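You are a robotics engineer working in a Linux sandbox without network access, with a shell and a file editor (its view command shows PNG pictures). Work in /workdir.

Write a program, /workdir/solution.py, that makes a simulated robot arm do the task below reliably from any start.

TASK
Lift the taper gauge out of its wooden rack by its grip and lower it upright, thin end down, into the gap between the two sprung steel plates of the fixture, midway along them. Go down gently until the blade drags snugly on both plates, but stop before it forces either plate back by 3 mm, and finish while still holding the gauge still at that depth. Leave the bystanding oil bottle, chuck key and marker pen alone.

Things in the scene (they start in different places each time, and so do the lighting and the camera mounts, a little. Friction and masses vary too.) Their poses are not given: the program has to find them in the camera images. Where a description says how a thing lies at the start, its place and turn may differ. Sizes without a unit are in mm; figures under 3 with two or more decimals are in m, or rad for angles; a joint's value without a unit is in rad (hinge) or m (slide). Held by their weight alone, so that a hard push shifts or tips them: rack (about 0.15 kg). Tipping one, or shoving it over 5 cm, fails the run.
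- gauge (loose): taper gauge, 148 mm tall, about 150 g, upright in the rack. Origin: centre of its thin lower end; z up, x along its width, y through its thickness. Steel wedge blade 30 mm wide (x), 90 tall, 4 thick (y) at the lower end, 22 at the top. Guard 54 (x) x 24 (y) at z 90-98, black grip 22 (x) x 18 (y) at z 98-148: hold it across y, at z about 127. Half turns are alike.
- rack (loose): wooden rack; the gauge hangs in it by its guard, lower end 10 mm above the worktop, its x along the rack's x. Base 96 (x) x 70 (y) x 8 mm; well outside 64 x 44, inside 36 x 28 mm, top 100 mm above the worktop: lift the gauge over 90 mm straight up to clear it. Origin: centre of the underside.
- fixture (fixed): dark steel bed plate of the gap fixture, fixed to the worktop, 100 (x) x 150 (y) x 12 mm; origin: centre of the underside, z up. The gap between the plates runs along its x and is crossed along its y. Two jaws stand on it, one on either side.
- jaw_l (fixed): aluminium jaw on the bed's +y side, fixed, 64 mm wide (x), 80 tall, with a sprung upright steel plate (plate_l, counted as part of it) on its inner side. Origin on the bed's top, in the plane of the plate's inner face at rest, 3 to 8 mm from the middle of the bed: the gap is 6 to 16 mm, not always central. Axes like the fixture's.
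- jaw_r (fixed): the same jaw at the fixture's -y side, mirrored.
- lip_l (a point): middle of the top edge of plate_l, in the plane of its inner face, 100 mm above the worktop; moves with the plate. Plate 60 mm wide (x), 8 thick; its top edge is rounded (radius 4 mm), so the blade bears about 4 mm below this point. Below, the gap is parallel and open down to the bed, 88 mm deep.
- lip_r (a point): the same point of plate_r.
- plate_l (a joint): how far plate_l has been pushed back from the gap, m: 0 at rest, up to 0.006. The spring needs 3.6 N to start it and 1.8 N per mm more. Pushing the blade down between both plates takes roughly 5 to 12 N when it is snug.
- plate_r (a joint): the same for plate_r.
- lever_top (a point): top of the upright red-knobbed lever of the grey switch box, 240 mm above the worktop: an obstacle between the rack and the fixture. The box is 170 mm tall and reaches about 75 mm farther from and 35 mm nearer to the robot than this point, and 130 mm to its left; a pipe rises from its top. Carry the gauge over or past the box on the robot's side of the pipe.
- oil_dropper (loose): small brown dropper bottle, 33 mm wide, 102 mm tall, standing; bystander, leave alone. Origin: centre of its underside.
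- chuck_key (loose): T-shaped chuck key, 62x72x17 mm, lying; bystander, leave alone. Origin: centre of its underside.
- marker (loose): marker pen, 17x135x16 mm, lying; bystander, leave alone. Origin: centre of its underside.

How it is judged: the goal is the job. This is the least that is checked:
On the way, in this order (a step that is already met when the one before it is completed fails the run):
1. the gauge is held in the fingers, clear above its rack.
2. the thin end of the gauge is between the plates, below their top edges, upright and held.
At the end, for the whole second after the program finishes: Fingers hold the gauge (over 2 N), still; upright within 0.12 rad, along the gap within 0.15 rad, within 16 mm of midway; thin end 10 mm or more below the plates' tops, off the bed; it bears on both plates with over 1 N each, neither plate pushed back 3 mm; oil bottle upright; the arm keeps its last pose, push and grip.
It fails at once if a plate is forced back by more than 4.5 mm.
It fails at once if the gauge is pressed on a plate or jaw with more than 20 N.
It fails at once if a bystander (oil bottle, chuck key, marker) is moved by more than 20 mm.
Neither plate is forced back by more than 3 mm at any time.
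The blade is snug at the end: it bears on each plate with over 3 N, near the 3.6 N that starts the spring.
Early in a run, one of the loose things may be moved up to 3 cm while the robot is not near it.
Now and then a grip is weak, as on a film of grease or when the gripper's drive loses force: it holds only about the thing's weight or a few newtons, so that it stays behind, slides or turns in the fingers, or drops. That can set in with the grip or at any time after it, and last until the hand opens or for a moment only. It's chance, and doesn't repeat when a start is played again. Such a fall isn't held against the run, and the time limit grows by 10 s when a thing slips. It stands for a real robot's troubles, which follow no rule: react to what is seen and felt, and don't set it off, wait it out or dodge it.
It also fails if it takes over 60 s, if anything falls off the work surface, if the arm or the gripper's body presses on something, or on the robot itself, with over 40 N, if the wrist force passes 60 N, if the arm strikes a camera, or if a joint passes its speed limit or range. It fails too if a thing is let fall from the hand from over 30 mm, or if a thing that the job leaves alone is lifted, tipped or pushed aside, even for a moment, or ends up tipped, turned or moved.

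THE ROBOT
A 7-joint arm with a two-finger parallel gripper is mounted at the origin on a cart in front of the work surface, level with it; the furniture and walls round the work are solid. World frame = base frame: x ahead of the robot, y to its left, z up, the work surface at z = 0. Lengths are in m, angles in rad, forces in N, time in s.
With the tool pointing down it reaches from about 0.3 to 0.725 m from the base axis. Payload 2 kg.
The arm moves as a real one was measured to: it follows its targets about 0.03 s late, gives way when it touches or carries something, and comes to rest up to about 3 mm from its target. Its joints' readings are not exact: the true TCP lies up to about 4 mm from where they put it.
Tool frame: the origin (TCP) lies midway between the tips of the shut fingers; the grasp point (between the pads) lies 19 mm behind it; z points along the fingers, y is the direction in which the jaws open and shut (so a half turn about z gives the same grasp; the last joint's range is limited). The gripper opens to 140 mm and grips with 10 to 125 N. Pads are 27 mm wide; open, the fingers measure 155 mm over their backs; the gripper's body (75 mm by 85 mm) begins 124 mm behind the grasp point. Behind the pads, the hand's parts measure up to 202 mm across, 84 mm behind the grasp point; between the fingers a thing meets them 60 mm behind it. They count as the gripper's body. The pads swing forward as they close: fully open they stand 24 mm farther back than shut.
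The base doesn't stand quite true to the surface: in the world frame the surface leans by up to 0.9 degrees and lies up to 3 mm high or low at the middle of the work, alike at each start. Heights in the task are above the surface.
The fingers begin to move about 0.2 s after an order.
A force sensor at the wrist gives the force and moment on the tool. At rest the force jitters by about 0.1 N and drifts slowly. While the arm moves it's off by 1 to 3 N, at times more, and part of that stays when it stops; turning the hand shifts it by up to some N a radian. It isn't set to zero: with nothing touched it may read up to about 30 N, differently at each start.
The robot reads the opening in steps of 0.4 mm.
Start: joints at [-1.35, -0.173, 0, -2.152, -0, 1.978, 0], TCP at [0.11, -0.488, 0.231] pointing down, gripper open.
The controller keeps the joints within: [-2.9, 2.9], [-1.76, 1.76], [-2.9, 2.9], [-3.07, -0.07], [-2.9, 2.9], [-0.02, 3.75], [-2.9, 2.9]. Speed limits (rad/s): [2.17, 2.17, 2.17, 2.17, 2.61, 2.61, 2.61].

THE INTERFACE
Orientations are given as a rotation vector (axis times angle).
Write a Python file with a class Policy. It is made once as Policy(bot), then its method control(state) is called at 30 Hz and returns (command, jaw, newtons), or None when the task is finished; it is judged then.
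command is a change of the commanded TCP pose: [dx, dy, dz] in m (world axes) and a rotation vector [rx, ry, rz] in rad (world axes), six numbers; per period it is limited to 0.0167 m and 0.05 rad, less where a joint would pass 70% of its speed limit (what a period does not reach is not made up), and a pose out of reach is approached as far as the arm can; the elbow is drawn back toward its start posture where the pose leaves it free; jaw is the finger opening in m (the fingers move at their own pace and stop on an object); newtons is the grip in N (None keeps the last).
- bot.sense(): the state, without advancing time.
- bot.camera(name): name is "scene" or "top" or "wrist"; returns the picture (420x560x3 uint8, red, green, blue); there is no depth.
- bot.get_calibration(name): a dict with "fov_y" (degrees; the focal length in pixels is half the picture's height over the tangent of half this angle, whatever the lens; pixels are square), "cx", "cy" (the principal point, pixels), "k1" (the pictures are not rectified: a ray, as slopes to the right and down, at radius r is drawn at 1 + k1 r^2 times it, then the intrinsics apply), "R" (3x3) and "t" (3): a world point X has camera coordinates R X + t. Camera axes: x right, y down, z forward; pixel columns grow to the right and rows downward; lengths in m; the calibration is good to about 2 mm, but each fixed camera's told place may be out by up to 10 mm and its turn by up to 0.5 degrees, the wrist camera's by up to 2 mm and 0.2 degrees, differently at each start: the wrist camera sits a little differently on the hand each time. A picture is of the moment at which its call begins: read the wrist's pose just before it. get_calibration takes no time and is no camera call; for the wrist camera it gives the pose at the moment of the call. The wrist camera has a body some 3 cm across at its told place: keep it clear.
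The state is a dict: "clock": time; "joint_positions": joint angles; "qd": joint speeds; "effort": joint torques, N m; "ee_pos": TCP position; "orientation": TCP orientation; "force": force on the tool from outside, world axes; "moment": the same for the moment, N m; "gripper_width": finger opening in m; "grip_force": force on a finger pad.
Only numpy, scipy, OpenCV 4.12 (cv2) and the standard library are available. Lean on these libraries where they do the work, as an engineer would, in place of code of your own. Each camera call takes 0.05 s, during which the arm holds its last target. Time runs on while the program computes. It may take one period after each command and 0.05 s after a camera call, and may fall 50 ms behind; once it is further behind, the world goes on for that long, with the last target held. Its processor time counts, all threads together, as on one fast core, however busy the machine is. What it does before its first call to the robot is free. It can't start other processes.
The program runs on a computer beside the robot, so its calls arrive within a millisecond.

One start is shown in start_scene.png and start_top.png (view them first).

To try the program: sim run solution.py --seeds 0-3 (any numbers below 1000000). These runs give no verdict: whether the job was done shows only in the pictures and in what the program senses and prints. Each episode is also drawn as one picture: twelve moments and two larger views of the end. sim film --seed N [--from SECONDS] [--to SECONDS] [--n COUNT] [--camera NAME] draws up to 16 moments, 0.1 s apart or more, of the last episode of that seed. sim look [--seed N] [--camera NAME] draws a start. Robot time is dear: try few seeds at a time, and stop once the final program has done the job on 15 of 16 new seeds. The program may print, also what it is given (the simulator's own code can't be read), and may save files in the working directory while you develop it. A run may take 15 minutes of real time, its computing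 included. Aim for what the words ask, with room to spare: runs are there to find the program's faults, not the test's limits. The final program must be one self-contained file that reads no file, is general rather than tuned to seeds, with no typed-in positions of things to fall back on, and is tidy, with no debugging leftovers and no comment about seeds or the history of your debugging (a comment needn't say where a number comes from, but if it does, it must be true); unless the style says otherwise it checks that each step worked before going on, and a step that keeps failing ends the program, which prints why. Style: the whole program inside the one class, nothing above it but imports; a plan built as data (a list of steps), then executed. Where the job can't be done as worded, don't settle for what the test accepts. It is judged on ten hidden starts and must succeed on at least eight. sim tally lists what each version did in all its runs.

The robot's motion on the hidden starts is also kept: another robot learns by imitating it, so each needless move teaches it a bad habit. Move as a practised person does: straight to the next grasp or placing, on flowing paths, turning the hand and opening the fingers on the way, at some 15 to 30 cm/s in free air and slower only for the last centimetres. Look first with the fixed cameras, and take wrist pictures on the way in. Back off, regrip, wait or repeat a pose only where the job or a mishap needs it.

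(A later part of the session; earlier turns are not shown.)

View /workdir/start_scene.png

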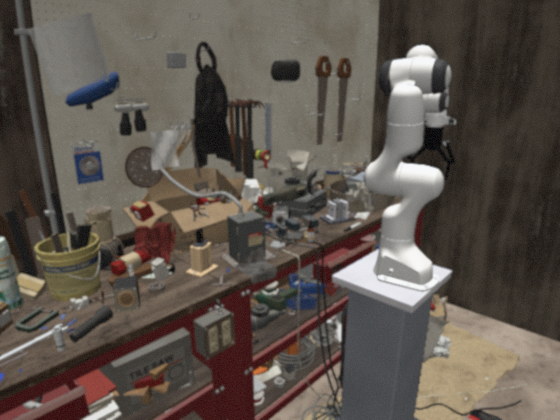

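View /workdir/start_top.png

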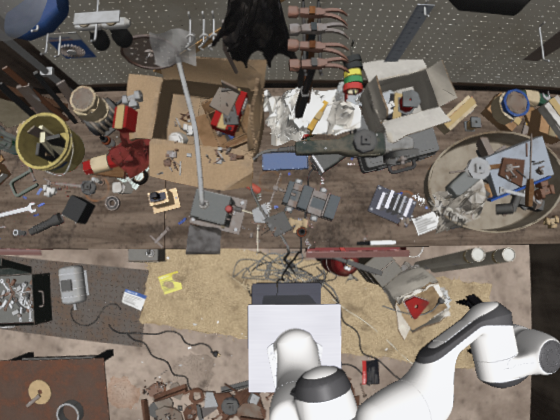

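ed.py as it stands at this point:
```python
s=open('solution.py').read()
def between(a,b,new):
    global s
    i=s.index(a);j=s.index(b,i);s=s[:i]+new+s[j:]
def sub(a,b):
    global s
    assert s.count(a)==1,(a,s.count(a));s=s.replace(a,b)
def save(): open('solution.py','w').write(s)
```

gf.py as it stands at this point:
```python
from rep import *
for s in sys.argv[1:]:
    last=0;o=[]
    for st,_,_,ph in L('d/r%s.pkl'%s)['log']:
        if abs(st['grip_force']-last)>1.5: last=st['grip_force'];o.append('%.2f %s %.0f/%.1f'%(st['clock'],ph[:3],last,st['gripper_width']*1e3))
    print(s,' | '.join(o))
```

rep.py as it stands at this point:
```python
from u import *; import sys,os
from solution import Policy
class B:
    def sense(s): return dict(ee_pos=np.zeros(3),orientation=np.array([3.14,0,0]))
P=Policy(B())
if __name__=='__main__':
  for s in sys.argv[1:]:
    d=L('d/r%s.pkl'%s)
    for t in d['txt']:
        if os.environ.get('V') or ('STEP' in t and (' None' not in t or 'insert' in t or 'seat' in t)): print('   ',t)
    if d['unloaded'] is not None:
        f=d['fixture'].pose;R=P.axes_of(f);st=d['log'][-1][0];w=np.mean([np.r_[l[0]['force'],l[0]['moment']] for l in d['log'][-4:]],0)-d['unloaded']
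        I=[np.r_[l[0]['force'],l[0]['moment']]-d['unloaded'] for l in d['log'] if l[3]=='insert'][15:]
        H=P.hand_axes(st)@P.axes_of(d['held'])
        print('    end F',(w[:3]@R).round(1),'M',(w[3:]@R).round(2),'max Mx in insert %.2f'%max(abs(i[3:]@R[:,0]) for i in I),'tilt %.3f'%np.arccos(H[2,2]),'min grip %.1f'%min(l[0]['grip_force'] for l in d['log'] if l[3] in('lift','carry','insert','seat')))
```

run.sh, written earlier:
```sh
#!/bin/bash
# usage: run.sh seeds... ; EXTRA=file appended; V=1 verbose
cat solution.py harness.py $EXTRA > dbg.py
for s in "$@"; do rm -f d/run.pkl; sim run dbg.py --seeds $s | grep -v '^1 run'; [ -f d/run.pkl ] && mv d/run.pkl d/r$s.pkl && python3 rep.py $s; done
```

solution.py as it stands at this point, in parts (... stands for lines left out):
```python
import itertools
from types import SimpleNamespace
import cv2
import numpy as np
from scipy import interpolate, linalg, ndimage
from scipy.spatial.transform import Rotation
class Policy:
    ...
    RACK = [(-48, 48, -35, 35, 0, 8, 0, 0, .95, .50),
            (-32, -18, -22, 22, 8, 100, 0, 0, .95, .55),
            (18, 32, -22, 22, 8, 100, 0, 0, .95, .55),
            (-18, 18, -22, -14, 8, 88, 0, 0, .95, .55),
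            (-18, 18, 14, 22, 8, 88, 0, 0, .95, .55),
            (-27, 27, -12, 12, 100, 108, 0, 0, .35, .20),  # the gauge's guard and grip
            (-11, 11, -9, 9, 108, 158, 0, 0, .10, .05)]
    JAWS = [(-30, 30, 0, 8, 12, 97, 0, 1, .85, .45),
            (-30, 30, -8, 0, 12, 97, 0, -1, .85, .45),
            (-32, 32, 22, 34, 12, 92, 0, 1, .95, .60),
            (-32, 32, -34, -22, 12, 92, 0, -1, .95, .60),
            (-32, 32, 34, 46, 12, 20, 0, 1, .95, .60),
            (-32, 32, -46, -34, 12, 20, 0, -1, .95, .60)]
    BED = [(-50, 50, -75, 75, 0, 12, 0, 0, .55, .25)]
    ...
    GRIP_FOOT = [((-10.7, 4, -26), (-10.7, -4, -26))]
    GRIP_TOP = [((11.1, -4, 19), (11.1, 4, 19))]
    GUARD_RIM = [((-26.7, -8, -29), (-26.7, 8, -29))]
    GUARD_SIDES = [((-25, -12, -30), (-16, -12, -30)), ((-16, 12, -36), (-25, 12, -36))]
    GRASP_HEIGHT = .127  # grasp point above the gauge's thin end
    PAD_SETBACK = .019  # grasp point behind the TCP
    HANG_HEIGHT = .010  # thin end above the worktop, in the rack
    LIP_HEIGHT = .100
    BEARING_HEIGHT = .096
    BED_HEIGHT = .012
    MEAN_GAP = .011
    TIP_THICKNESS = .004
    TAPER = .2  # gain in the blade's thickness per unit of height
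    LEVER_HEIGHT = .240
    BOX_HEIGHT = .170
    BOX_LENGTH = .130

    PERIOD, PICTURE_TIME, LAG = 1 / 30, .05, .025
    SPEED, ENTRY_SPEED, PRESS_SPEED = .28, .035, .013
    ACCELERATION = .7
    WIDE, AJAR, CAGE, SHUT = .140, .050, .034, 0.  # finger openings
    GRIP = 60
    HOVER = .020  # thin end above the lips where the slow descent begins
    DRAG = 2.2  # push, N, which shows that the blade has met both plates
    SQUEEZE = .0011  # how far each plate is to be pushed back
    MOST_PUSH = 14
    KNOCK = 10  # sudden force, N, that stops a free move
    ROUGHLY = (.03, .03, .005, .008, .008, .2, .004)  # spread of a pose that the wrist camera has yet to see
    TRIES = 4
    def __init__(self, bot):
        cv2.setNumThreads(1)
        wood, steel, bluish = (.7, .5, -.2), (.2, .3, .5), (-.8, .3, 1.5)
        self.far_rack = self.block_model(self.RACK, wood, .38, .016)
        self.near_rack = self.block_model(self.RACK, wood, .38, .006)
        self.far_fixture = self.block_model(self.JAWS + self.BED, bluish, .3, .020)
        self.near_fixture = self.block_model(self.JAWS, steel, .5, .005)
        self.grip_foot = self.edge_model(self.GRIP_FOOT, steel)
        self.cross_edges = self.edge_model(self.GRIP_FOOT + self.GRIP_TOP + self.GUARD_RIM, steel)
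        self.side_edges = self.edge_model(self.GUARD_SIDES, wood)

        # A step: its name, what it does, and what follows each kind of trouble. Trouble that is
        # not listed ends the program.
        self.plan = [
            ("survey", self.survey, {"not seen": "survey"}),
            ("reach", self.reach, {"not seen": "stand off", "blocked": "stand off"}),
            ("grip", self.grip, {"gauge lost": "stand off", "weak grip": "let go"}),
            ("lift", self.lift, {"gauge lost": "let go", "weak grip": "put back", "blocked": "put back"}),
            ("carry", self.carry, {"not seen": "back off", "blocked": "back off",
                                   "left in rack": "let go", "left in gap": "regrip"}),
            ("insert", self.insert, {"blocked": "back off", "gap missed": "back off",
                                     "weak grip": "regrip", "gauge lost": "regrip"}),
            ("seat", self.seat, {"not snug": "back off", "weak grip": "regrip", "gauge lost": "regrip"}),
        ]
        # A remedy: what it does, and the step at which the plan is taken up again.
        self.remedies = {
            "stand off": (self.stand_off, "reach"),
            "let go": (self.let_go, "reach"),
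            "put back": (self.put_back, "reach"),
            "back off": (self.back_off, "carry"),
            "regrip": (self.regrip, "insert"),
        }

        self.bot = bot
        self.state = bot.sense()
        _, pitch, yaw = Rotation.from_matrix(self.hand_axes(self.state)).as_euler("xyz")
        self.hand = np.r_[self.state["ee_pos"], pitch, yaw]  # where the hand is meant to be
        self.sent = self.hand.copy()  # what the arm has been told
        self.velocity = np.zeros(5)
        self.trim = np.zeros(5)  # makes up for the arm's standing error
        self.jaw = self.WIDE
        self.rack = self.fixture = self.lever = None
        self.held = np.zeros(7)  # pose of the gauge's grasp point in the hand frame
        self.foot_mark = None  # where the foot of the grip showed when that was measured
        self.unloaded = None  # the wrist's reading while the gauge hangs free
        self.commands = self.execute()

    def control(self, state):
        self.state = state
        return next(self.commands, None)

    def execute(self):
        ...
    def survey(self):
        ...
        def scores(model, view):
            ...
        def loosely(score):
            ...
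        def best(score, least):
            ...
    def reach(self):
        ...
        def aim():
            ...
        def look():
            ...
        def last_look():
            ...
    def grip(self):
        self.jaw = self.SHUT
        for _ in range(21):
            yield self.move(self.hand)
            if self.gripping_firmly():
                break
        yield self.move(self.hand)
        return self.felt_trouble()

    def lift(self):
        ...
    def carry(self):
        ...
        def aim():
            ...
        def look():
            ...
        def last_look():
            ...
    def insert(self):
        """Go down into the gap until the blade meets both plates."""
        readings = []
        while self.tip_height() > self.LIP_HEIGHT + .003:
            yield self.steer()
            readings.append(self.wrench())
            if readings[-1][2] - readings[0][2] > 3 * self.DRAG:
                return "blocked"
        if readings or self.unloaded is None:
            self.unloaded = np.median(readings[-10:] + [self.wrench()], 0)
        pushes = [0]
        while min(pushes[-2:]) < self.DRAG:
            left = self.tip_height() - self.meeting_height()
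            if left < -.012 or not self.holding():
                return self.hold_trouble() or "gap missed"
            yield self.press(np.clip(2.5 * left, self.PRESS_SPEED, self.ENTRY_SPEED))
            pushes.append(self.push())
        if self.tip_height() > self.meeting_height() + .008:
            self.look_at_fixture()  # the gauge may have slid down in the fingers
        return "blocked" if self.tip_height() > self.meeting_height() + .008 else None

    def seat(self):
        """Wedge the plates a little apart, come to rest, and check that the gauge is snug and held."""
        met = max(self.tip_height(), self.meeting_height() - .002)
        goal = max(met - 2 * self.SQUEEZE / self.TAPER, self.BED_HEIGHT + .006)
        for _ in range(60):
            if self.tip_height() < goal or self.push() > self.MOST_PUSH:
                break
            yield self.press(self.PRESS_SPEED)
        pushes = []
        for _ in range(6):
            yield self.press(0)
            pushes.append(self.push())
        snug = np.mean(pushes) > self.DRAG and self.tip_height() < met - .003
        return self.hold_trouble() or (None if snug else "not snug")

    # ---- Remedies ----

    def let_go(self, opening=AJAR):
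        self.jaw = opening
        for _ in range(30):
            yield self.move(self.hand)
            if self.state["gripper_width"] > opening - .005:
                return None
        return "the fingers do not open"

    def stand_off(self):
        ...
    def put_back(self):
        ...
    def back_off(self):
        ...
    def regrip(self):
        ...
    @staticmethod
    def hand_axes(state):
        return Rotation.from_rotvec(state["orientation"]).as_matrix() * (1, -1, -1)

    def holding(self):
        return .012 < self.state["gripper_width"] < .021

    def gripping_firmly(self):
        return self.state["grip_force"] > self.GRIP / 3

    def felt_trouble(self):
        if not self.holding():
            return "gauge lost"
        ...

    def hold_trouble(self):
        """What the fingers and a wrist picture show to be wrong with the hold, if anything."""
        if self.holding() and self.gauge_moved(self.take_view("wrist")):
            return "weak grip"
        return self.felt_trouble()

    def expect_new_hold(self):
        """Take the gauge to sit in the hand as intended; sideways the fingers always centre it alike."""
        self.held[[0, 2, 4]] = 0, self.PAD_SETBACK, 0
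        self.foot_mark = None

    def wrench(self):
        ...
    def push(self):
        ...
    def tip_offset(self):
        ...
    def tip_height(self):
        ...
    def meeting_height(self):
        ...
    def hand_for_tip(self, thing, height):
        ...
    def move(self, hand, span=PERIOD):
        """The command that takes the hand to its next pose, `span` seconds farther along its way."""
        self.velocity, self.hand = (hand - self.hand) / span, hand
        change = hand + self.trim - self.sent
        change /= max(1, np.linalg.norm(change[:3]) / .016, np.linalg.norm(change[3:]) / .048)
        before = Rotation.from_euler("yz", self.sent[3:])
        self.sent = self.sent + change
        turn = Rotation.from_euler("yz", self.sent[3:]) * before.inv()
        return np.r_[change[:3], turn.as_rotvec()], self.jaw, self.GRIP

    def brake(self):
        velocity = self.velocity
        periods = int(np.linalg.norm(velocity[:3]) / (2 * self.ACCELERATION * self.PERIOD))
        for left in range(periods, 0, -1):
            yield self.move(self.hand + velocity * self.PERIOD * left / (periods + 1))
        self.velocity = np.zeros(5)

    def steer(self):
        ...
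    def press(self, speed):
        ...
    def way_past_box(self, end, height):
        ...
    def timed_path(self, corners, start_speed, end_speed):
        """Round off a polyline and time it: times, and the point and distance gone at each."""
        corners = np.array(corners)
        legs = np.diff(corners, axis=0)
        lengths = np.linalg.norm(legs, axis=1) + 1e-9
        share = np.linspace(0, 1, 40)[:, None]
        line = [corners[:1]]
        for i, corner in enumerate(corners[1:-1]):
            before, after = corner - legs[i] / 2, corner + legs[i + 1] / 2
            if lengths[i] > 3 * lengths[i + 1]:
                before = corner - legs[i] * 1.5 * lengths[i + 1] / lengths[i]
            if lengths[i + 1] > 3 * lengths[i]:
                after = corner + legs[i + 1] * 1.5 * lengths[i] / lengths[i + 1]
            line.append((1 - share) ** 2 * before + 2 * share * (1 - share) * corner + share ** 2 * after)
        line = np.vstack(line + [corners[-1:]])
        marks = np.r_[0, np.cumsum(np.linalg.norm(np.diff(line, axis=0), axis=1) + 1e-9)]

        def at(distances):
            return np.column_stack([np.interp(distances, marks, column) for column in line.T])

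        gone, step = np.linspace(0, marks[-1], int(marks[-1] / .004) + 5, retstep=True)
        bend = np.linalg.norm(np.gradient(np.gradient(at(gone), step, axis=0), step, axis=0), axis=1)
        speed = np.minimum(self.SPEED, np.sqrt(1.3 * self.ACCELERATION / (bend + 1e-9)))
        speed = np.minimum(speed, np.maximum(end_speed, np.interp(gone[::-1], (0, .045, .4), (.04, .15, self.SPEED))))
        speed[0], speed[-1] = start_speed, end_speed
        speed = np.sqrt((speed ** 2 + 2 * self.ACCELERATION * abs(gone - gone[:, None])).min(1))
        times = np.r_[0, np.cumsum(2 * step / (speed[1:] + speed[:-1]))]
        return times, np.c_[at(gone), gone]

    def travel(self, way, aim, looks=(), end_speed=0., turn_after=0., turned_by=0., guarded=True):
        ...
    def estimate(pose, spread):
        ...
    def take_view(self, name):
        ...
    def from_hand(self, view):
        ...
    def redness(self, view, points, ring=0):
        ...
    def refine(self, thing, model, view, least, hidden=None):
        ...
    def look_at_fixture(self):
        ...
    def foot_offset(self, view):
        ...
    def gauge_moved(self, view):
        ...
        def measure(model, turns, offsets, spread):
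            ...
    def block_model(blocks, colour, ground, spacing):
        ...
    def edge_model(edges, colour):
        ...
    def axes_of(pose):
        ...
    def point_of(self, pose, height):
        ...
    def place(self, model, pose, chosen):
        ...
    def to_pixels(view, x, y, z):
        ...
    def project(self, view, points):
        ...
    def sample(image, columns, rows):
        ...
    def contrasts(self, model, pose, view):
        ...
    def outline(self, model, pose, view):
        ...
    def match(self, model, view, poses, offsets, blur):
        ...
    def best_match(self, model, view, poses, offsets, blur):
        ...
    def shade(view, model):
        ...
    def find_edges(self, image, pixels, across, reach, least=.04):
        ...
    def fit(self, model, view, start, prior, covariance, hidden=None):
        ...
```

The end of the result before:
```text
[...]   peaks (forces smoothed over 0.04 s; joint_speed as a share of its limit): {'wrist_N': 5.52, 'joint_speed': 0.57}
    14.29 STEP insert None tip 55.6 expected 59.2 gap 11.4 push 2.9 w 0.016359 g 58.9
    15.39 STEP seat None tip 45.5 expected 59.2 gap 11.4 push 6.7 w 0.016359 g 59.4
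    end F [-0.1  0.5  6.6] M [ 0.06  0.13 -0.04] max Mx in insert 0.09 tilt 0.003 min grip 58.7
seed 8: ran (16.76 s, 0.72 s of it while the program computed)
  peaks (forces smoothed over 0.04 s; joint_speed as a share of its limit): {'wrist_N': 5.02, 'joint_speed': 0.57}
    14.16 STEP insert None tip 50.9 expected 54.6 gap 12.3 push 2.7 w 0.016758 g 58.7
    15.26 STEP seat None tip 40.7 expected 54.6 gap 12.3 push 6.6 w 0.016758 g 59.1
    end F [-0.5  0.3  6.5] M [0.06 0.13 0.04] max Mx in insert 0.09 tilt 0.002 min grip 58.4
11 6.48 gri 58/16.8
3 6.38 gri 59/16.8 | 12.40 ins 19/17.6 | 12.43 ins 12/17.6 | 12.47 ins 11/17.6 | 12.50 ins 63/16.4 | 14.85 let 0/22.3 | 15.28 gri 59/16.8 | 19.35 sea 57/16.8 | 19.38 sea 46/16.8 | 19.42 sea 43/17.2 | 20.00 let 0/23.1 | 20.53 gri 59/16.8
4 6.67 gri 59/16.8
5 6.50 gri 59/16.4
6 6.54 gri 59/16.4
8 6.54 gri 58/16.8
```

```bash
cd /workdir; python3 - <<'E'
from ed import *
sub("    GRIP = 60\n","    GRIP, TIGHT_GRIP = 60, 110\n")
sub("        return np.r_[change[:3], turn.as_rotvec()], self.jaw, self.GRIP","        return np.r_[change[:3], turn.as_rotvec()], self.jaw, self.newtons")
sub("        self.jaw = self.WIDE\n","        self.jaw, self.newtons = self.WIDE, self.GRIP\n")
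sub('''        self.state = state
''','''        was_firm = self.grip_share() > self.FIRM
        self.state = state
        if self.jaw == self.SHUT and was_firm and self.grip_share() <= self.FIRM:
            self.newtons = self.TIGHT_GRIP  # the grip is giving: squeeze harder
''')
between("    def gripping_firmly","    def expect_new_hold",'''    def grip_share(self):
        """The force felt on the pads, as a share of what was ordered."""
        return self.state["grip_force"] / self.newtons

    def felt_trouble(self):
        if not self.holding():
            return "gauge lost"
        return "weak grip" if self.state["grip_force"] < self.GRIP / 2 else None

    def hold_trouble(self):
        """What the fingers and a wrist picture show to be wrong with the hold, if anything."""
        if self.holding() and self.gauge_moved(self.take_view("wrist")):
            return "gauge slid" if self.grip_share() > self.FIRM else "weak grip"
        return self.felt_trouble()

''')
sub("if self.gripping_firmly():","if self.grip_share() > self.FIRM:")
sub("    HOVER =","    FIRM = .8  # share of the ordered force that a sound grip shows\n    HOVER =")
sub("        self.jaw = opening\n","        self.jaw, self.newtons = opening, self.GRIP\n")
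between('            ("lift", self.lift','        ]\n','''            ("lift", self.lift, {"gauge lost": "let go", "gauge slid": "put back",
                                 "weak grip": "put back", "blocked": "put back"}),
            ("carry", self.carry, {"not seen": "back off", "blocked": "back off",
                                   "left in rack": "let go", "left in gap": "regrip"}),
            ("insert", self.insert, {"blocked": "back off", "gap missed": "back off", "gauge slid": "regrip",
                                     "weak grip": "regrip", "gauge lost": "regrip"}),
            ("seat", self.seat, {"not snug": "back off", "gauge slid": "regrip",
                                 "weak grip": "regrip", "gauge lost": "regrip"}),
''')
between("        pushes = [0]","        if self.tip_height() > self.meeting_height() + .008:",'''        lowest = min(self.meeting_height() - .014, self.tip_height() - .003)
        pushes = [0]
        while min(pushes[-2:]) < self.DRAG:
            if self.tip_height() < lowest or not self.holding():
                return self.hold_trouble() or "gap missed"
            left = self.tip_height() - self.meeting_height()
            yield self.press(np.clip(2.5 * left, self.PRESS_SPEED, self.ENTRY_SPEED))
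            pushes.append(self.push())
''')
sub("self.meeting_height() - .002)","self.meeting_height() - .004)")
between("        snug = np.mean","    # ---- Remedies",'''        trouble = self.hold_trouble()
        snug = np.mean(pushes) > self.DRAG and self.tip_height() < met - .005
        if snug and trouble == "gauge slid":
            return None  # it is deep enough all the same, and the grip is firm again
        return trouble or (None if snug else "not snug")

''')
sub("        speed[0], speed[-1] =","        speed = np.minimum(speed, np.interp(np.hypot(*at(gone).T[:2]), (.62, .72), (self.SPEED, .18)))  # arm stretched\n        speed[0], speed[-1] =")
save()
E
./run.sh 9 10 12 13 14 18 20 23 | grep -v drawn; python3 gf.py 9 10 12 13 14 18 20 23
```

```text
seed 9: ran (17.14 s, 0.74 s of it while the program computed)
  peaks (forces smoothed over 0.04 s; joint_speed as a share of its limit): {'wrist_N': 6.88, 'joint_speed': 0.56}
    14.34 STEP insert None tip 49.1 expected 50.9 gap 13.0 push 2.5 w 0.016359 g 58.5
    15.64 STEP seat None tip 37.3 expected 50.9 gap 13.0 push 8.3 w 0.016359 g 59.1
    end F [-0.  -0.   8.1] M [ 0.09  0.1  -0.05] max Mx in insert 0.10 tilt 0.004 min grip 58.3
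seed 10: ran (16.75 s, 0.65 s of it while the program computed)
  peaks (forces smoothed over 0.04 s; joint_speed as a share of its limit): {'wrist_N': 5.82, 'joint_speed': 0.56}
    14.02 STEP insert None tip 47.3 expected 52.0 gap 12.8 push 2.5 w 0.016758 g 58.8
    15.25 STEP seat None tip 36.1 expected 52.0 gap 12.8 push 6.4 w 0.016758 g 59.5
    end F [-0.2  0.3  6.4] M [ 0.04  0.13 -0.06] max Mx in insert 0.16 tilt 0.004 min grip 58.6
seed 12: ran (17.14 s, 0.71 s of it while the program computed)
  peaks (forces smoothed over 0.04 s; joint_speed as a share of its limit): {'wrist_N': 6.42, 'joint_speed': 0.52}
    14.34 STEP insert None tip 38.4 expected 43.1 gap 14.6 push 2.5 w 0.016758 g 59.6
    15.64 STEP seat None tip 27.2 expected 43.1 gap 14.6 push 7.9 w 0.016758 g 60.1
    end F [-0.2  0.3  7.8] M [ 0.03  0.18 -0.03] max Mx in insert 0.17 tilt 0.004 min grip 59.3
seed 13: ran (17.3 s, 0.73 s of it while the program computed)
  peaks (forces smoothed over 0.04 s; joint_speed as a share of its limit): {'wrist_N': 6.74, 'joint_speed': 0.6}
    14.53 STEP insert None tip 38.6 expected 39.8 gap 15.2 push 2.7 w 0.016359 g 58.7
    15.80 STEP seat None tip 26.8 expected 39.8 gap 15.2 push 7.6 w 0.016359 g 59.3
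    end F [-0.8 -0.1  7.7] M [0.05 0.16 0.05] max Mx in insert 0.16 tilt 0.004 min grip 58.3
seed 14: ran (16.45 s, 0.68 s of it while the program computed)
  peaks (forces smoothed over 0.04 s; joint_speed as a share of its limit): {'wrist_N': 6.61, 'joint_speed': 0.46}
    13.62 STEP insert None tip 61.3 expected 64.5 gap 10.3 push 2.6 w 0.016758 g 59.0
    14.95 STEP seat None tip 49.4 expected 64.5 gap 10.3 push 8.2 w 0.016758 g 59.6
    end F [-0.4  0.2  8.1] M [0.08 0.13 0.04] max Mx in insert 0.13 tilt 0.003 min grip 58.7
seed 18: ran (16.25 s, 0.72 s of it while the program computed)
  peaks (forces smoothed over 0.04 s; joint_speed as a share of its limit): {'wrist_N': 8.45, 'joint_speed': 0.63}
    13.32 STEP insert None tip 80.9 expected 81.1 gap 7.0 push 2.7 w 0.016758 g 58.4
    14.75 STEP seat None tip 68.9 expected 81.1 gap 7.0 push 9.3 w 0.016758 g 59.3
    end F [-0.6  0.2  9.3] M [0.05 0.27 0.01] max Mx in insert 0.08 tilt 0.004 min grip 58.3
seed 20: ran (17.29 s, 0.76 s of it while the program computed)
  peaks (forces smoothed over 0.04 s; joint_speed as a share of its limit): {'wrist_N': 5.86, 'joint_speed': 0.5}
    14.49 STEP insert None tip 43.0 expected 47.3 gap 13.7 push 2.4 w 0.016758 g 58.6
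    15.79 STEP seat None tip 31.2 expected 47.3 gap 13.7 push 6.9 w 0.016758 g 59.1
    end F [-0.2  0.1  6.9] M [0.05 0.22 0.02] max Mx in insert 0.17 tilt 0.002 min grip 58.3
seed 23: ran (17.19 s, 0.72 s of it while the program computed)
  peaks (forces smoothed over 0.04 s; joint_speed as a share of its limit): {'wrist_N': 7.5, 'joint_speed': 0.53}
    14.39 STEP insert None tip 47.4 expected 47.3 gap 13.7 push 3.3 w 0.016359 g 58.9
    15.69 STEP seat None tip 35.7 expected 47.3 gap 13.7 push 8.8 w 0.016359 g 59.5
    end F [-0.6  0.3  9. ] M [0.04 0.31 0.02] max Mx in insert 0.10 tilt 0.004 min grip 58.6
9 6.59 gri 58/16.4
10 6.27 gri 2/19.6 | 6.30 gri 59/16.8
12 6.42 gri 59/16.8
13 6.55 gri 58/16.4
14 6.43 gri 2/19.6 | 6.47 gri 59/16.8
18 6.57 gri 58/16.8
20 6.51 gri 58/16.8
23 6.64 gri 59/16.4
```

```bash
cd /workdir; cat > plates.py <<'E'
from rep import *
import itertools
st=(.2,.3,.5);J=P.block_model(P.JAWS[2:],st,.5,.002);PL=P.block_model(P.JAWS[:2],st,.5,.001)
def meas(d,v,extra):
    v.picture=np.float32(v.picture);v.slopes={};f=d['fixture'].pose;h=d['held']
    hid=np.zeros((420,560),'u1')
    for c in (np.array(list(itertools.product((-.028,.028),(-.013,.013),(-.037,-.029))))+h[:3],np.array(list(itertools.product((-.015,.015),(-.02,.02),(0,.06))))):
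        cv2.fillConvexPoly(hid,cv2.convexHull(np.int32(P.project(P.from_hand(v),c).round())),1)
    a=P.fit(J,v,f,f,np.diag(np.square([.003,.003,.002,1e-5,1e-5,.01,1e-5])),hid>0)[0]
    s=a.copy();s[6]+=extra
    b=P.fit(PL,v,s,s,np.diag(np.square([.003,.003,1e-6,1e-6,1e-6,1e-6,.005])),hid>0)[0]
    y=(b-a)[:3]@P.axes_of(a)[:,1];return np.array([y+(b-a)[6]/2,-y+(b-a)[6]/2])*1e3
for s in sys.argv[1:]:
    d=L('d/r%s.pkl'%s);i=[f[1] for f in d['fits'] if f[0]=='near_fixture' and d['views'][f[1]].phase=='carry']
    if not i: print(s,'never at the fixture');continue
    e=d['log'][-1][0];tip=e['ee_pos']+P.hand_axes(e)@P.point_of(d['held'],-.127)
    print(s,'plates pushed back mm',(meas(d,d['views'][-1],.001)-meas(d,d['views'][i[-1]],0)).round(2),'tip in fixture',((tip-d['fixture'].pose[:3])@P.axes_of(d['fixture'].pose)*1e3).round(1))
E
python3 plates.py 9 10 12 13 14 18 20 23 2 3
cat > sp.py <<'E'
from rep import *
o=[]
for s in sys.argv[1:]:
    lg=L('d/r%s.pkl'%s)['log'];t=np.array([l[0]['clock'] for l in lg]);p=np.array([l[0]['ee_pos'] for l in lg]);v=np.linalg.norm(np.diff(p,axis=0),axis=1)/np.diff(t)
    im=np.full((400,1600,3),255,'u1')
    for k in range(4): cv2.line(im,(0,390-k*100),(1000,390-k*100),(200,200,200))
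    cv2.polylines(im,[np.int32(np.c_[t[1:]*60,390-v*1000])],0,(200,0,0))
    cv2.polylines(im,[np.int32(np.c_[1300-p[:,1]*500,310-p[:,0]*500])],0,(0,0,200));cv2.polylines(im,[np.int32(np.c_[1300-p[:,1]*500,440-p[:,2]*500])],0,(0,130,0));o.append(im)
W('d/b.png',np.vstack(o))
E
python3 sp.py 18 23 14; ls -t pics | head -3; cp pics/$(ls -t pics | head -1) d/a.png
```

View /workdir/d/b.png

View /workdir/d/a.png

```text
9 plates pushed back mm [0.78 1.19] tip in fixture [ 2.3  0.1 37.3]
10 plates pushed back mm [1.58 0.75] tip in fixture [ 2.   0.6 36.1]
12 plates pushed back mm [0.04 0.87] tip in fixture [ 2.1  0.5 27.2]
13 plates pushed back mm [0.39 0.9 ] tip in fixture [ 2.3  0.5 26.8]
14 plates pushed back mm [0.55 1.28] tip in fixture [ 1.5  0.2 49.4]
18 plates pushed back mm [1.53 0.36] tip in fixture [ 1.7 -0.2 68.9]
20 plates pushed back mm [ 2.44 -1.57] tip in fixture [ 2.   0.9 31.2]
23 plates pushed back mm [-0.09  1.28] tip in fixture [ 1.7 -1.  35.7]
2 plates pushed back mm [1.08 0.41] tip in fixture [ 0.6 -0.2 42.8]
3 plates pushed back mm [1.42 1.71] tip in fixture [ 1.   0.9 55.5]
film_37_23.png
film_36_20.png
film_35_18.png
```

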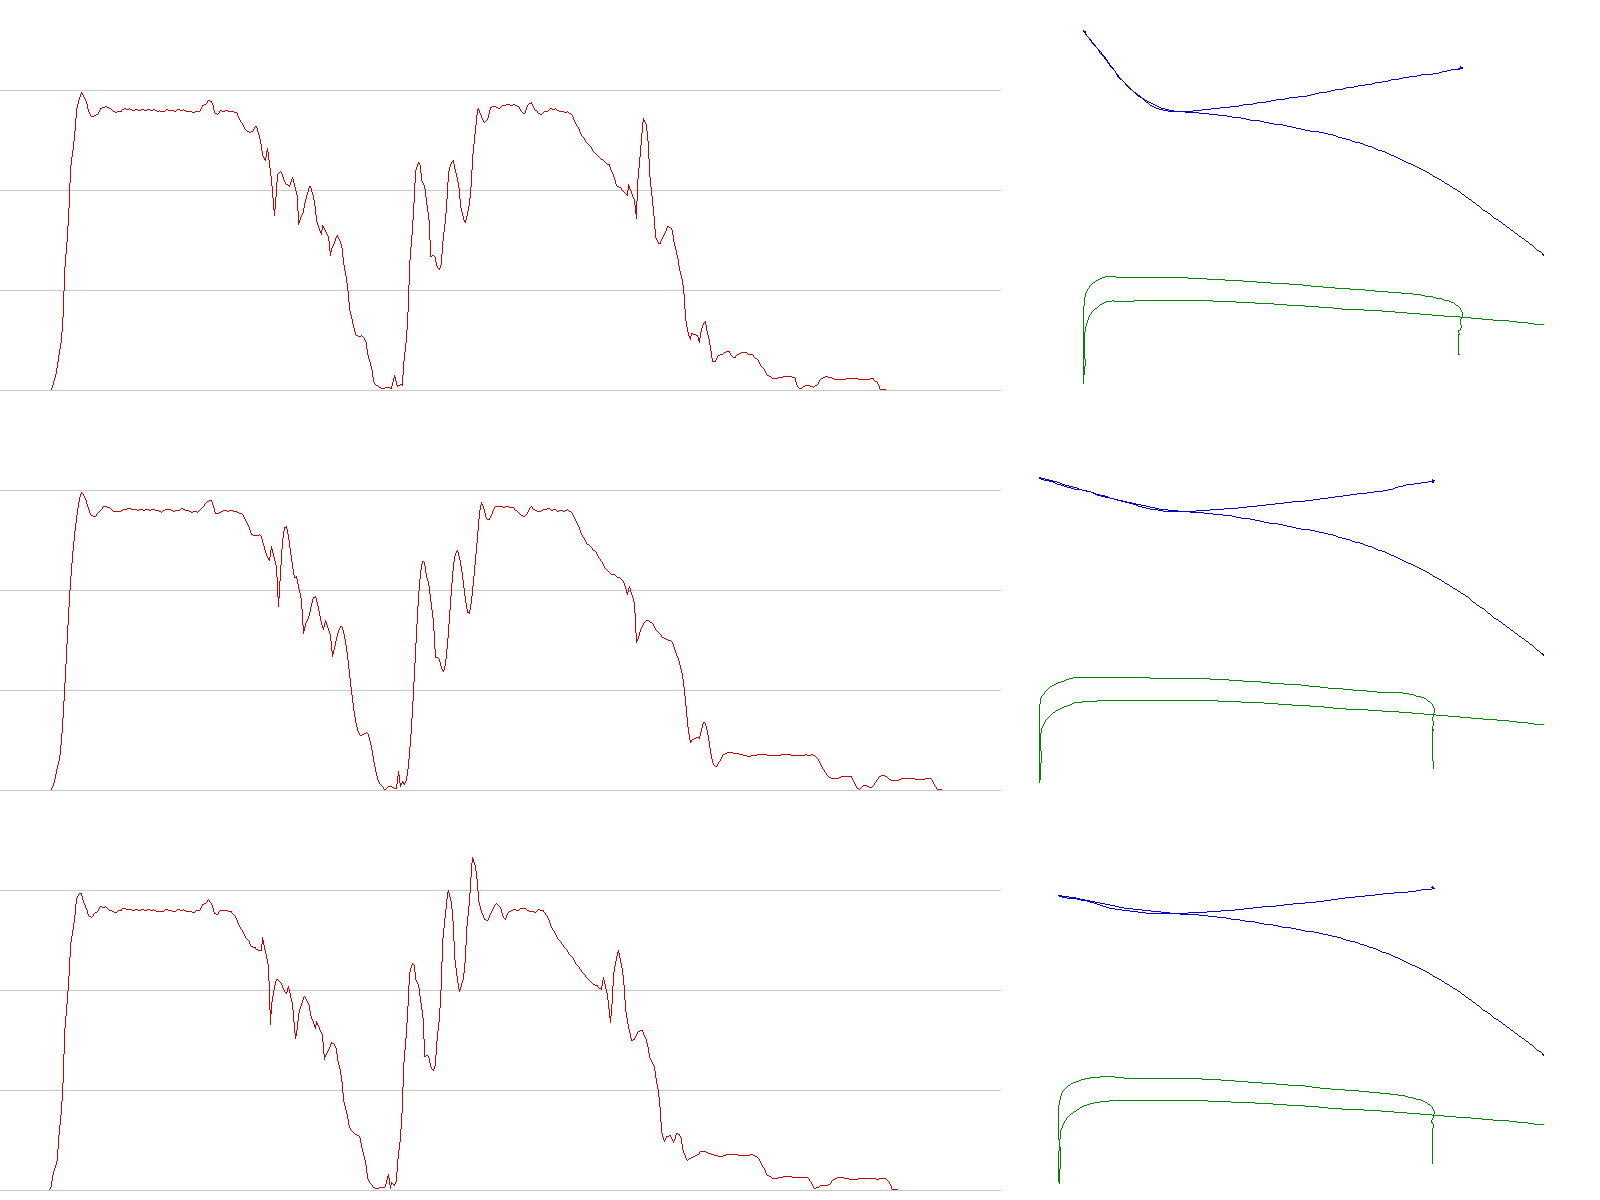

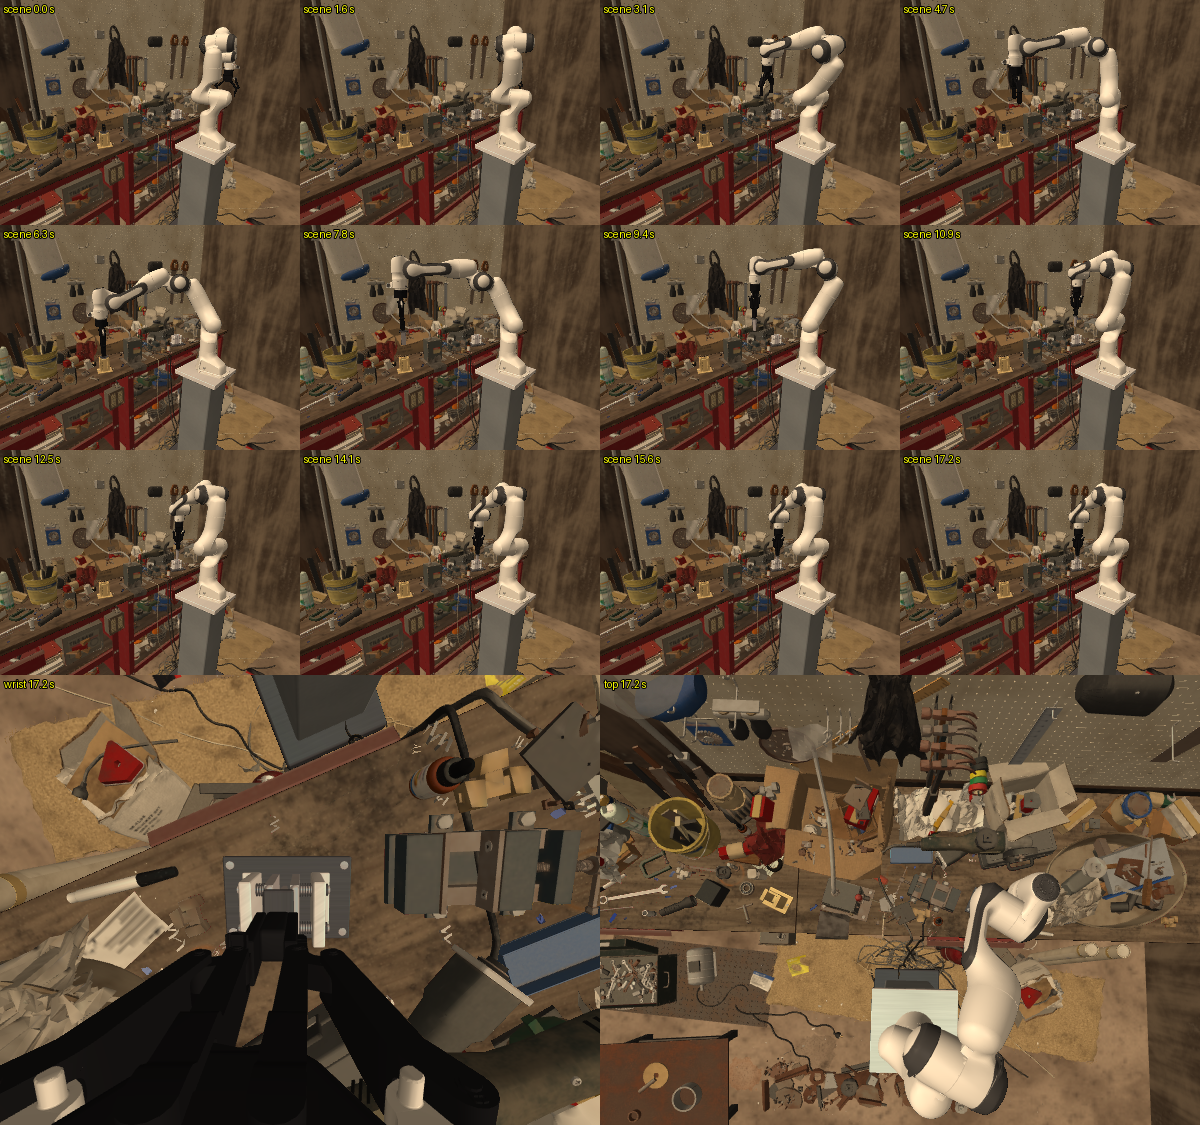

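```bash
cd /workdir; cat > plates.py <<'E'
from rep import *
def centre(v,f,y0,z,w):
    ys=y0+np.arange(-w,w,.0001);X,Y=np.meshgrid(np.linspace(-.0275,-.0245,7),ys,indexing='ij')
    p=P.project(v,np.c_[X.ravel(),Y.ravel(),np.full(X.size,z)]@P.axes_of(f).T+f[:3]).reshape(*X.shape,2)
    pr=P.sample(np.float32(v.picture).mean(2),p[...,0],p[...,1]).mean(0);return ys,np.gradient(cv2.GaussianBlur(pr[None],(0,0),4)[0])
def meas(d,v):
    f=d['fixture'].pose;o=[];J=[]
    for s in (1,-1):
        ys,g=centre(v,f,s*(f[6]/2+.0045),.097,.0075);n=len(ys)//2;pl=(ys[g[:n].argmax()]+ys[n+g[n:].argmin()])/2
        ys,g=centre(v,f,s*(f[6]/2+.022),.092,.003);j=ys[(s*g).argmax()];o.append(pl);J.append(j)
    k=(f[6]+.044)/(J[0]-J[1]);return np.array([(o[0]-J[0])*k+.022,(J[1]-o[1])*k+.022])*1e3
for s in sys.argv[1:]:
    d=L('d/r%s.pkl'%s);i=[f[1] for f in d['fits'] if f[0]=='near_fixture' and d['views'][f[1]].phase=='carry']
    if not i: print(s,'never at the fixture');continue
    e=d['log'][-1][0];tip=e['ee_pos']+P.hand_axes(e)@P.point_of(d['held'],-.127)
    a,b=meas(d,d['views'][-1]),meas(d,d['views'][i[-1]])
    print(s,'plates pushed back mm',(a-b).round(1),'(rest reading',b.round(1),') tip in fixture',((tip-d['fixture'].pose[:3])@P.axes_of(d['fixture'].pose)*1e3).round(1))
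E
python3 plates.py 9 10 12 13 14 18 20 23 2 3
sed -i 's/ACCELERATION = .7/ACCELERATION = .45/; s/np.sqrt(1.3 \* self.ACCELERATION/np.sqrt(2 * self.ACCELERATION/; s/(2 \* self.ACCELERATION \* self.PERIOD))/(3 * self.ACCELERATION * self.PERIOD))/' solution.py
# fault injection (test harness only): loosen the fingers to imitate slips
cat > inj.tmpl <<'E'
Logged=Policy
class Policy(Logged):
    n=0;over=False
    def control(s,st):
        fake=s.n>0 and not s.over
        if fake and st['gripper_width']>.0175 and st['gripper_width']<.03: st=dict(st,gripper_width=.0172,grip_force=40.)
        c=super().control(st)
        if c and not s.over and (s.n or (COND)):
            s.n+=1
            if s.jaw!=0 or s.n>N+9: s.over=True
            elif s.n<=N: c=(c[0],.021,c[2])
        return c
E
sed "s/COND/s.phase=='lift'/;s/>N+/>18+/;s/<=N/<=18/" inj.tmpl > i1.py
sed "s/COND/s.phase=='lift'/;s/>N+/>4+/;s/<=N/<=4/" inj.tmpl > i2.py
sed "s/COND/s.phase=='insert' and s.tip_height()<.105/;s/>N+/>6+/;s/<=N/<=6/" inj.tmpl > i3.py
V=1 EXTRA=i1.py ./run.sh 24 | grep -v drawn;V=1 EXTRA=i2.py ./run.sh 33 | grep -v drawn;V=1 EXTRA=i3.py ./run.sh 14 | grep -v drawn; python3 gf.py 24 33 14
```

```text
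9 plates pushed back mm [0.8 2.1] (rest reading [4.  4.2] ) tip in fixture [ 2.3  0.1 37.3]
10 plates pushed back mm [1.4 1.6] (rest reading [3.6 4.6] ) tip in fixture [ 2.   0.6 36.1]
12 plates pushed back mm [-0.3  0.8] (rest reading [5.2 4.2] ) tip in fixture [ 2.1  0.5 27.2]
13 plates pushed back mm [-0.5  2.4] (rest reading [5.4 3.9] ) tip in fixture [ 2.3  0.5 26.8]
14 plates pushed back mm [0.1 2.8] (rest reading [4.6 3.8] ) tip in fixture [ 1.5  0.2 49.4]
18 plates pushed back mm [0.3 2.5] (rest reading [2.8 3. ] ) tip in fixture [ 1.7 -0.2 68.9]
20 plates pushed back mm [1.4 1. ] (rest reading [6.4 0.8] ) tip in fixture [ 2.   0.9 31.2]
23 plates pushed back mm [ 0.8 -2.6] (rest reading [5.1 3.3] ) tip in fixture [ 1.7 -1.  35.7]
2 plates pushed back mm [0.8 1.2] (rest reading [4.4 3.6] ) tip in fixture [ 0.6 -0.2 42.8]
3 plates pushed back mm [2.2 1.1] (rest reading [3.4 4.2] ) tip in fixture [ 1.   0.9 55.5]
seed 24: ran (16.45 s, 0.77 s of it while the program computed)
  peaks (forces smoothed over 0.04 s; joint_speed as a share of its limit): {'wrist_N': 11.72, 'joint_speed': 0.42}
  printed:
    Step 'lift': weak grip; going on with 'put back'.
    Step 'lift': gauge slid; going on with 'put back'.
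    Step 'lift': gauge slid; going on with 'put back'.
    Giving up at step 'lift', try 4: gauge slid.
    0.90 STEP survey None (array([0.514 , 0.452 , 1.0472]), array([ 0.402, -0.308,  0.   ]), array([0.45 , 0.212, 0.23 ])) w 0.140049 g 0.0
    4.57   fit near_rack 2 [ 0.5228  0.4399 -0.0058 -0.0047  0.0124  1.0347  0.011 ] 0.65
    4.98   fit near_rack 3 [ 0.5228  0.4406 -0.0059 -0.0068  0.0105  1.0455  0.011 ] 0.57
    5.50   fit near_rack 4 [ 0.5224  0.4406 -0.0046 -0.0083  0.0068  1.0464  0.011 ] 0.60
    6.32 STEP reach None  w 0.049875 g 0.0
    6.72 STEP grip None  w 0.016758 g 59.3
    7.25   fit cross_edges 5 [ 0.0001 -0.     -0.0352  0.      0.     -0.      0.    ] 0.96
    7.25   fit side_edges 5 [ 0.0001 -0.0018 -0.0352 -0.      0.      0.      0.    ] 1.00
    7.25 STEP lift weak grip  w 0.0172 g 40.0
    8.03 STEP let_go None  w 0.047481 g 0.0
    8.03 STEP put_back None  w 0.047481 g 0.0
    8.07   fit near_rack 6 [ 0.5225  0.4411 -0.0063 -0.0079  0.0063  1.052   0.011 ] 0.48
    8.92 STEP reach None  w 0.049875 g 0.0
    9.32 STEP grip None  w 0.016758 g 59.0
    9.85   fit cross_edges 7 [-0.0004 -0.0018  0.0271 -0.      0.      0.      0.    ] 0.67
    9.85   fit side_edges 7 [-0.0004 -0.0024  0.0271 -0.      0.      0.      0.    ] 0.94
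    9.85 STEP lift gauge slid  w 0.016758 g 59.0
    11.20 STEP let_go None  w 0.047481 g 0.0
    11.20 STEP put_back None  w 0.047481 g 0.0
    11.23   fit near_rack 8 [ 0.523   0.4411 -0.0044 -0.0006  0.0049  1.0518  0.011 ] 0.45
    11.38 STEP reach None  w 0.049875 g 0.0
    11.78 STEP grip None  w 0.016758 g 58.3
    12.32   fit cross_edges 9 [-0.0018 -0.0024  0.0303 -0.      0.      0.      0.    ] 0.79
    12.32   fit side_edges 9 [-0.0018 -0.0009  0.0303 -0.      0.      0.      0.    ] 0.50
    12.32 STEP lift gauge slid  w 0.016758 g 58.4
    13.67 STEP let_go None  w 0.047082 g 0.0
    13.67 STEP put_back None  w 0.047082 g 0.0
    13.70   fit near_rack 10 [ 0.5223  0.4414 -0.0037  0.0018  0.0029  1.0479  0.011 ] 0.46
    13.92 STEP reach None  w 0.049875 g 0.0
    14.32 STEP grip None  w 0.016359 g 58.9
    14.85   fit cross_edges 11 [-0.0018 -0.0009  0.0301 -0.      0.      0.      0.    ] 0.88
    14.85   fit side_edges 11 [-0.0018 -0.0013  0.0301 -0.      0.      0.      0.    ] 0.25
    14.85 STEP lift gauge slid  w 0.016359 g 58.4
seed 33: ran (22.55 s, 0.72 s of it while the program computed)
  peaks (forces smoothed over 0.04 s; joint_speed as a share of its limit): {'wrist_N': 8.56, 'joint_speed': 0.62}
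  printed:
    Step 'lift': gauge slid; going on with 'put back'.
    Step 'lift': gauge slid; going on with 'put back'.
    0.85 STEP survey None (array([0.566 , 0.424 , 1.5708]), array([ 0.47  , -0.32  , -0.2618]), array([0.454, 0.2  , 0.23 ])) w 0.140049 g 0.0
    4.55   fit near_rack 2 [ 0.5711  0.4234 -0.0037 -0.001   0.0019  1.6875  0.011 ] 0.39
    4.97   fit near_rack 3 [ 0.5711  0.4243 -0.0052 -0.004   0.0016  1.6857  0.011 ] 0.36
    5.45   fit near_rack 4 [ 0.5695  0.4247 -0.0062 -0.0045  0.0013  1.6874  0.011 ] 0.28
    6.30 STEP reach None  w 0.049875 g 0.0
    6.70 STEP grip None  w 0.016758 g 58.5
    7.23   fit cross_edges 5 [-0.0005 -0.     -0.0019  0.     -0.      0.      0.    ] 0.58
    7.23   fit side_edges 5 [-0.0005  0.0031 -0.0019  0.     -0.     -0.      0.    ] 0.12
    7.23 STEP lift gauge slid  w 0.013167 g 109.7
    8.55 STEP let_go None  w 0.049077 g 0.0
    8.55 STEP put_back None  w 0.049077 g 0.0
    8.58   fit near_rack 6 [ 0.5692  0.4255 -0.0068 -0.0033  0.001   1.6888  0.011 ] 0.19
    9.03 STEP reach None  w 0.049875 g 0.0
    9.43 STEP grip None  w 0.016758 g 59.3
    9.97   fit cross_edges 7 [-0.002   0.0031  0.0235  0.      0.     -0.      0.    ] 0.62
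    9.97   fit side_edges 7 [-0.002  -0.0004  0.0235 -0.      0.     -0.      0.    ] 1.00
    9.97 STEP lift gauge slid  w 0.016758 g 59.2
    11.35 STEP let_go None  w 0.047481 g 0.0
    11.35 STEP put_back None  w 0.047481 g 0.0
    11.38   fit near_rack 8 [ 0.5762  0.4304 -0.0038 -0.0049  0.0029  1.6768  0.011 ] 0.05
    11.53 STEP reach None  w 0.049875 g 0.0
    11.93 STEP grip None  w 0.016758 g 59.2
    12.47   fit cross_edges 9 [-0.0014 -0.0004  0.02   -0.      0.     -0.      0.    ] 0.75
    12.47   fit cross_edges 9 [-0.0012 -0.0004  0.019  -0.      0.     -0.      0.    ] 0.71
    12.47   fit side_edges 9 [-0.0012 -0.0015  0.019  -0.      0.     -0.      0.    ] 1.00
    12.62 STEP lift None  w 0.016758 g 59.1
    15.95   fit cross_edges 10 [-0.0013 -0.0015  0.0202 -0.     -0.001  -0.      0.    ] 1.00
    15.95   fit near_fixture 10 [ 0.4686 -0.323  -0.0028 -0.0055 -0.0017 -0.2547  0.0127] 0.63
    17.00   fit near_fixture 11 [ 0.4696 -0.3198 -0.0064 -0.0045 -0.0013 -0.249   0.0125] 0.43
    17.15 STEP carry None  w 0.016758 g 59.2
    19.75 STEP insert None tip 51.8 expected 53.6 gap 12.5 push 3.0 w 0.016758 g 59.4
    21.05 STEP seat None tip 40.0 expected 53.6 gap 12.5 push 7.9 w 0.016758 g 60.0
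    end F [-0.5  0.5  7.8] M [-0.01  0.18  0.07] max Mx in insert 0.11 tilt 0.003 min grip 40.0
seed 14: ran (16.64 s, 0.68 s of it while the program computed)
  peaks (forces smoothed over 0.04 s; joint_speed as a share of its limit): {'wrist_N': 8.98, 'joint_speed': 0.46}
  printed:
    Step 'seat': gauge lost; going on with 'regrip'.
    0.81 STEP survey None (array([0.422 , 0.488 , 1.5708]), array([ 0.446 , -0.256 ,  0.2618]), array([0.454, 0.212, 0.23 ])) w 0.140049 g 0.0
    4.47   fit near_rack 2 [ 0.4291  0.4822 -0.0087 -0.0054  0.006   1.5836  0.011 ] 0.60
    4.89   fit near_rack 3 [ 0.4283  0.4819 -0.0076 -0.0053  0.0068  1.5916  0.011 ] 0.69
    5.41   fit near_rack 4 [ 0.428   0.4815 -0.0046 -0.0077  0.0056  1.5925  0.011 ] 0.76
    6.22 STEP reach None  w 0.049875 g 0.0
    6.62 STEP grip None  w 0.016758 g 58.7
    7.16   fit cross_edges 5 [ 0.0011  0.      0.0202 -0.      0.      0.      0.    ] 1.00
    7.16   fit cross_edges 5 [0.0014 0.     0.019  0.     0.     0.     0.    ] 0.79
    7.16   fit side_edges 5 [ 0.0014 -0.0001  0.019   0.      0.      0.      0.    ] 0.94
    7.31 STEP lift None  w 0.016758 g 58.8
    10.24   fit near_fixture 6 [ 0.4461 -0.2675 -0.0021 -0.0104 -0.0024  0.3531  0.0103] 0.71
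    11.29   fit near_fixture 7 [ 0.4464 -0.2659 -0.0022 -0.0098 -0.0013  0.3591  0.0103] 0.34
    11.44 STEP carry None  w 0.016758 g 58.7
    12.31   fit cross_edges 8 [ 0.0012 -0.0001 -0.0132  0.      0.1041  0.      0.    ] 0.33
    12.31   fit near_fixture 8 [ 0.4467 -0.2656 -0.0037 -0.0099  0.      0.3592  0.0103] 0.31
    12.31 STEP insert None tip 62.8 expected 64.7 gap 10.3 push 2.8 w 0.0172 g 40.0
    13.72 STEP seat gauge lost tip 51.0 expected 64.7 gap 10.3 push 10.7 w 0.008778 g 112.9
    14.09 STEP let_go None  w 0.04788 g 0.0
    14.82 STEP grip None  w 0.015162 g 62.0
    14.82   fit cross_edges 9 [ 0.001  -0.0001 -0.0028  0.      0.      0.      0.    ] 0.96
    14.82 STEP regrip None  w 0.015162 g 62.0
    14.94 STEP insert None tip 42.4 expected 64.7 gap 10.3 push 3.7 w 0.015162 g 61.6
    15.14 STEP seat None tip 42.4 expected 64.7 gap 10.3 push 2.9 w 0.015162 g 61.6
    end F [-0.  -0.3  2.9] M [0.02 0.02 0.03] max Mx in insert 0.24 tilt 0.003 min grip 40.0
24 6.68 gri 59/16.8 | 6.95 lif 40/17.2 | 7.60 put 0/15.2 | 9.25 gri 2/19.6 | 9.28 gri 59/16.8 | 10.87 let 61/16.8 | 10.90 let 59/16.8 | 10.93 let 62/16.8 | 10.97 let 60/16.8 | 11.10 let 0/22.7 | 11.75 gri 58/16.8 | 13.33 let 61/16.8 | 13.37 let 59/16.8 | 13.57 let 0/22.3 | 14.28 gri 58/16.4
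33 6.63 gri 2/19.6 | 6.67 gri 58/16.8 | 6.93 lif 40/17.2 | 7.07 lif 44/16.0 | 7.10 lif 110/13.2 | 8.42 let 0/19.2 | 9.40 gri 59/16.8 | 11.02 let 65/16.8 | 11.05 let 59/16.8 | 11.25 let 0/22.7 | 11.90 gri 59/16.8
14 6.56 gri 2/19.6 | 6.59 gri 59/16.8 | 12.18 ins 40/17.2 | 12.39 sea 63/12.8 | 12.43 sea 112/8.8 | 13.96 let 37/15.2 | 13.99 let 0/23.1 | 14.79 gri 61/15.2
```

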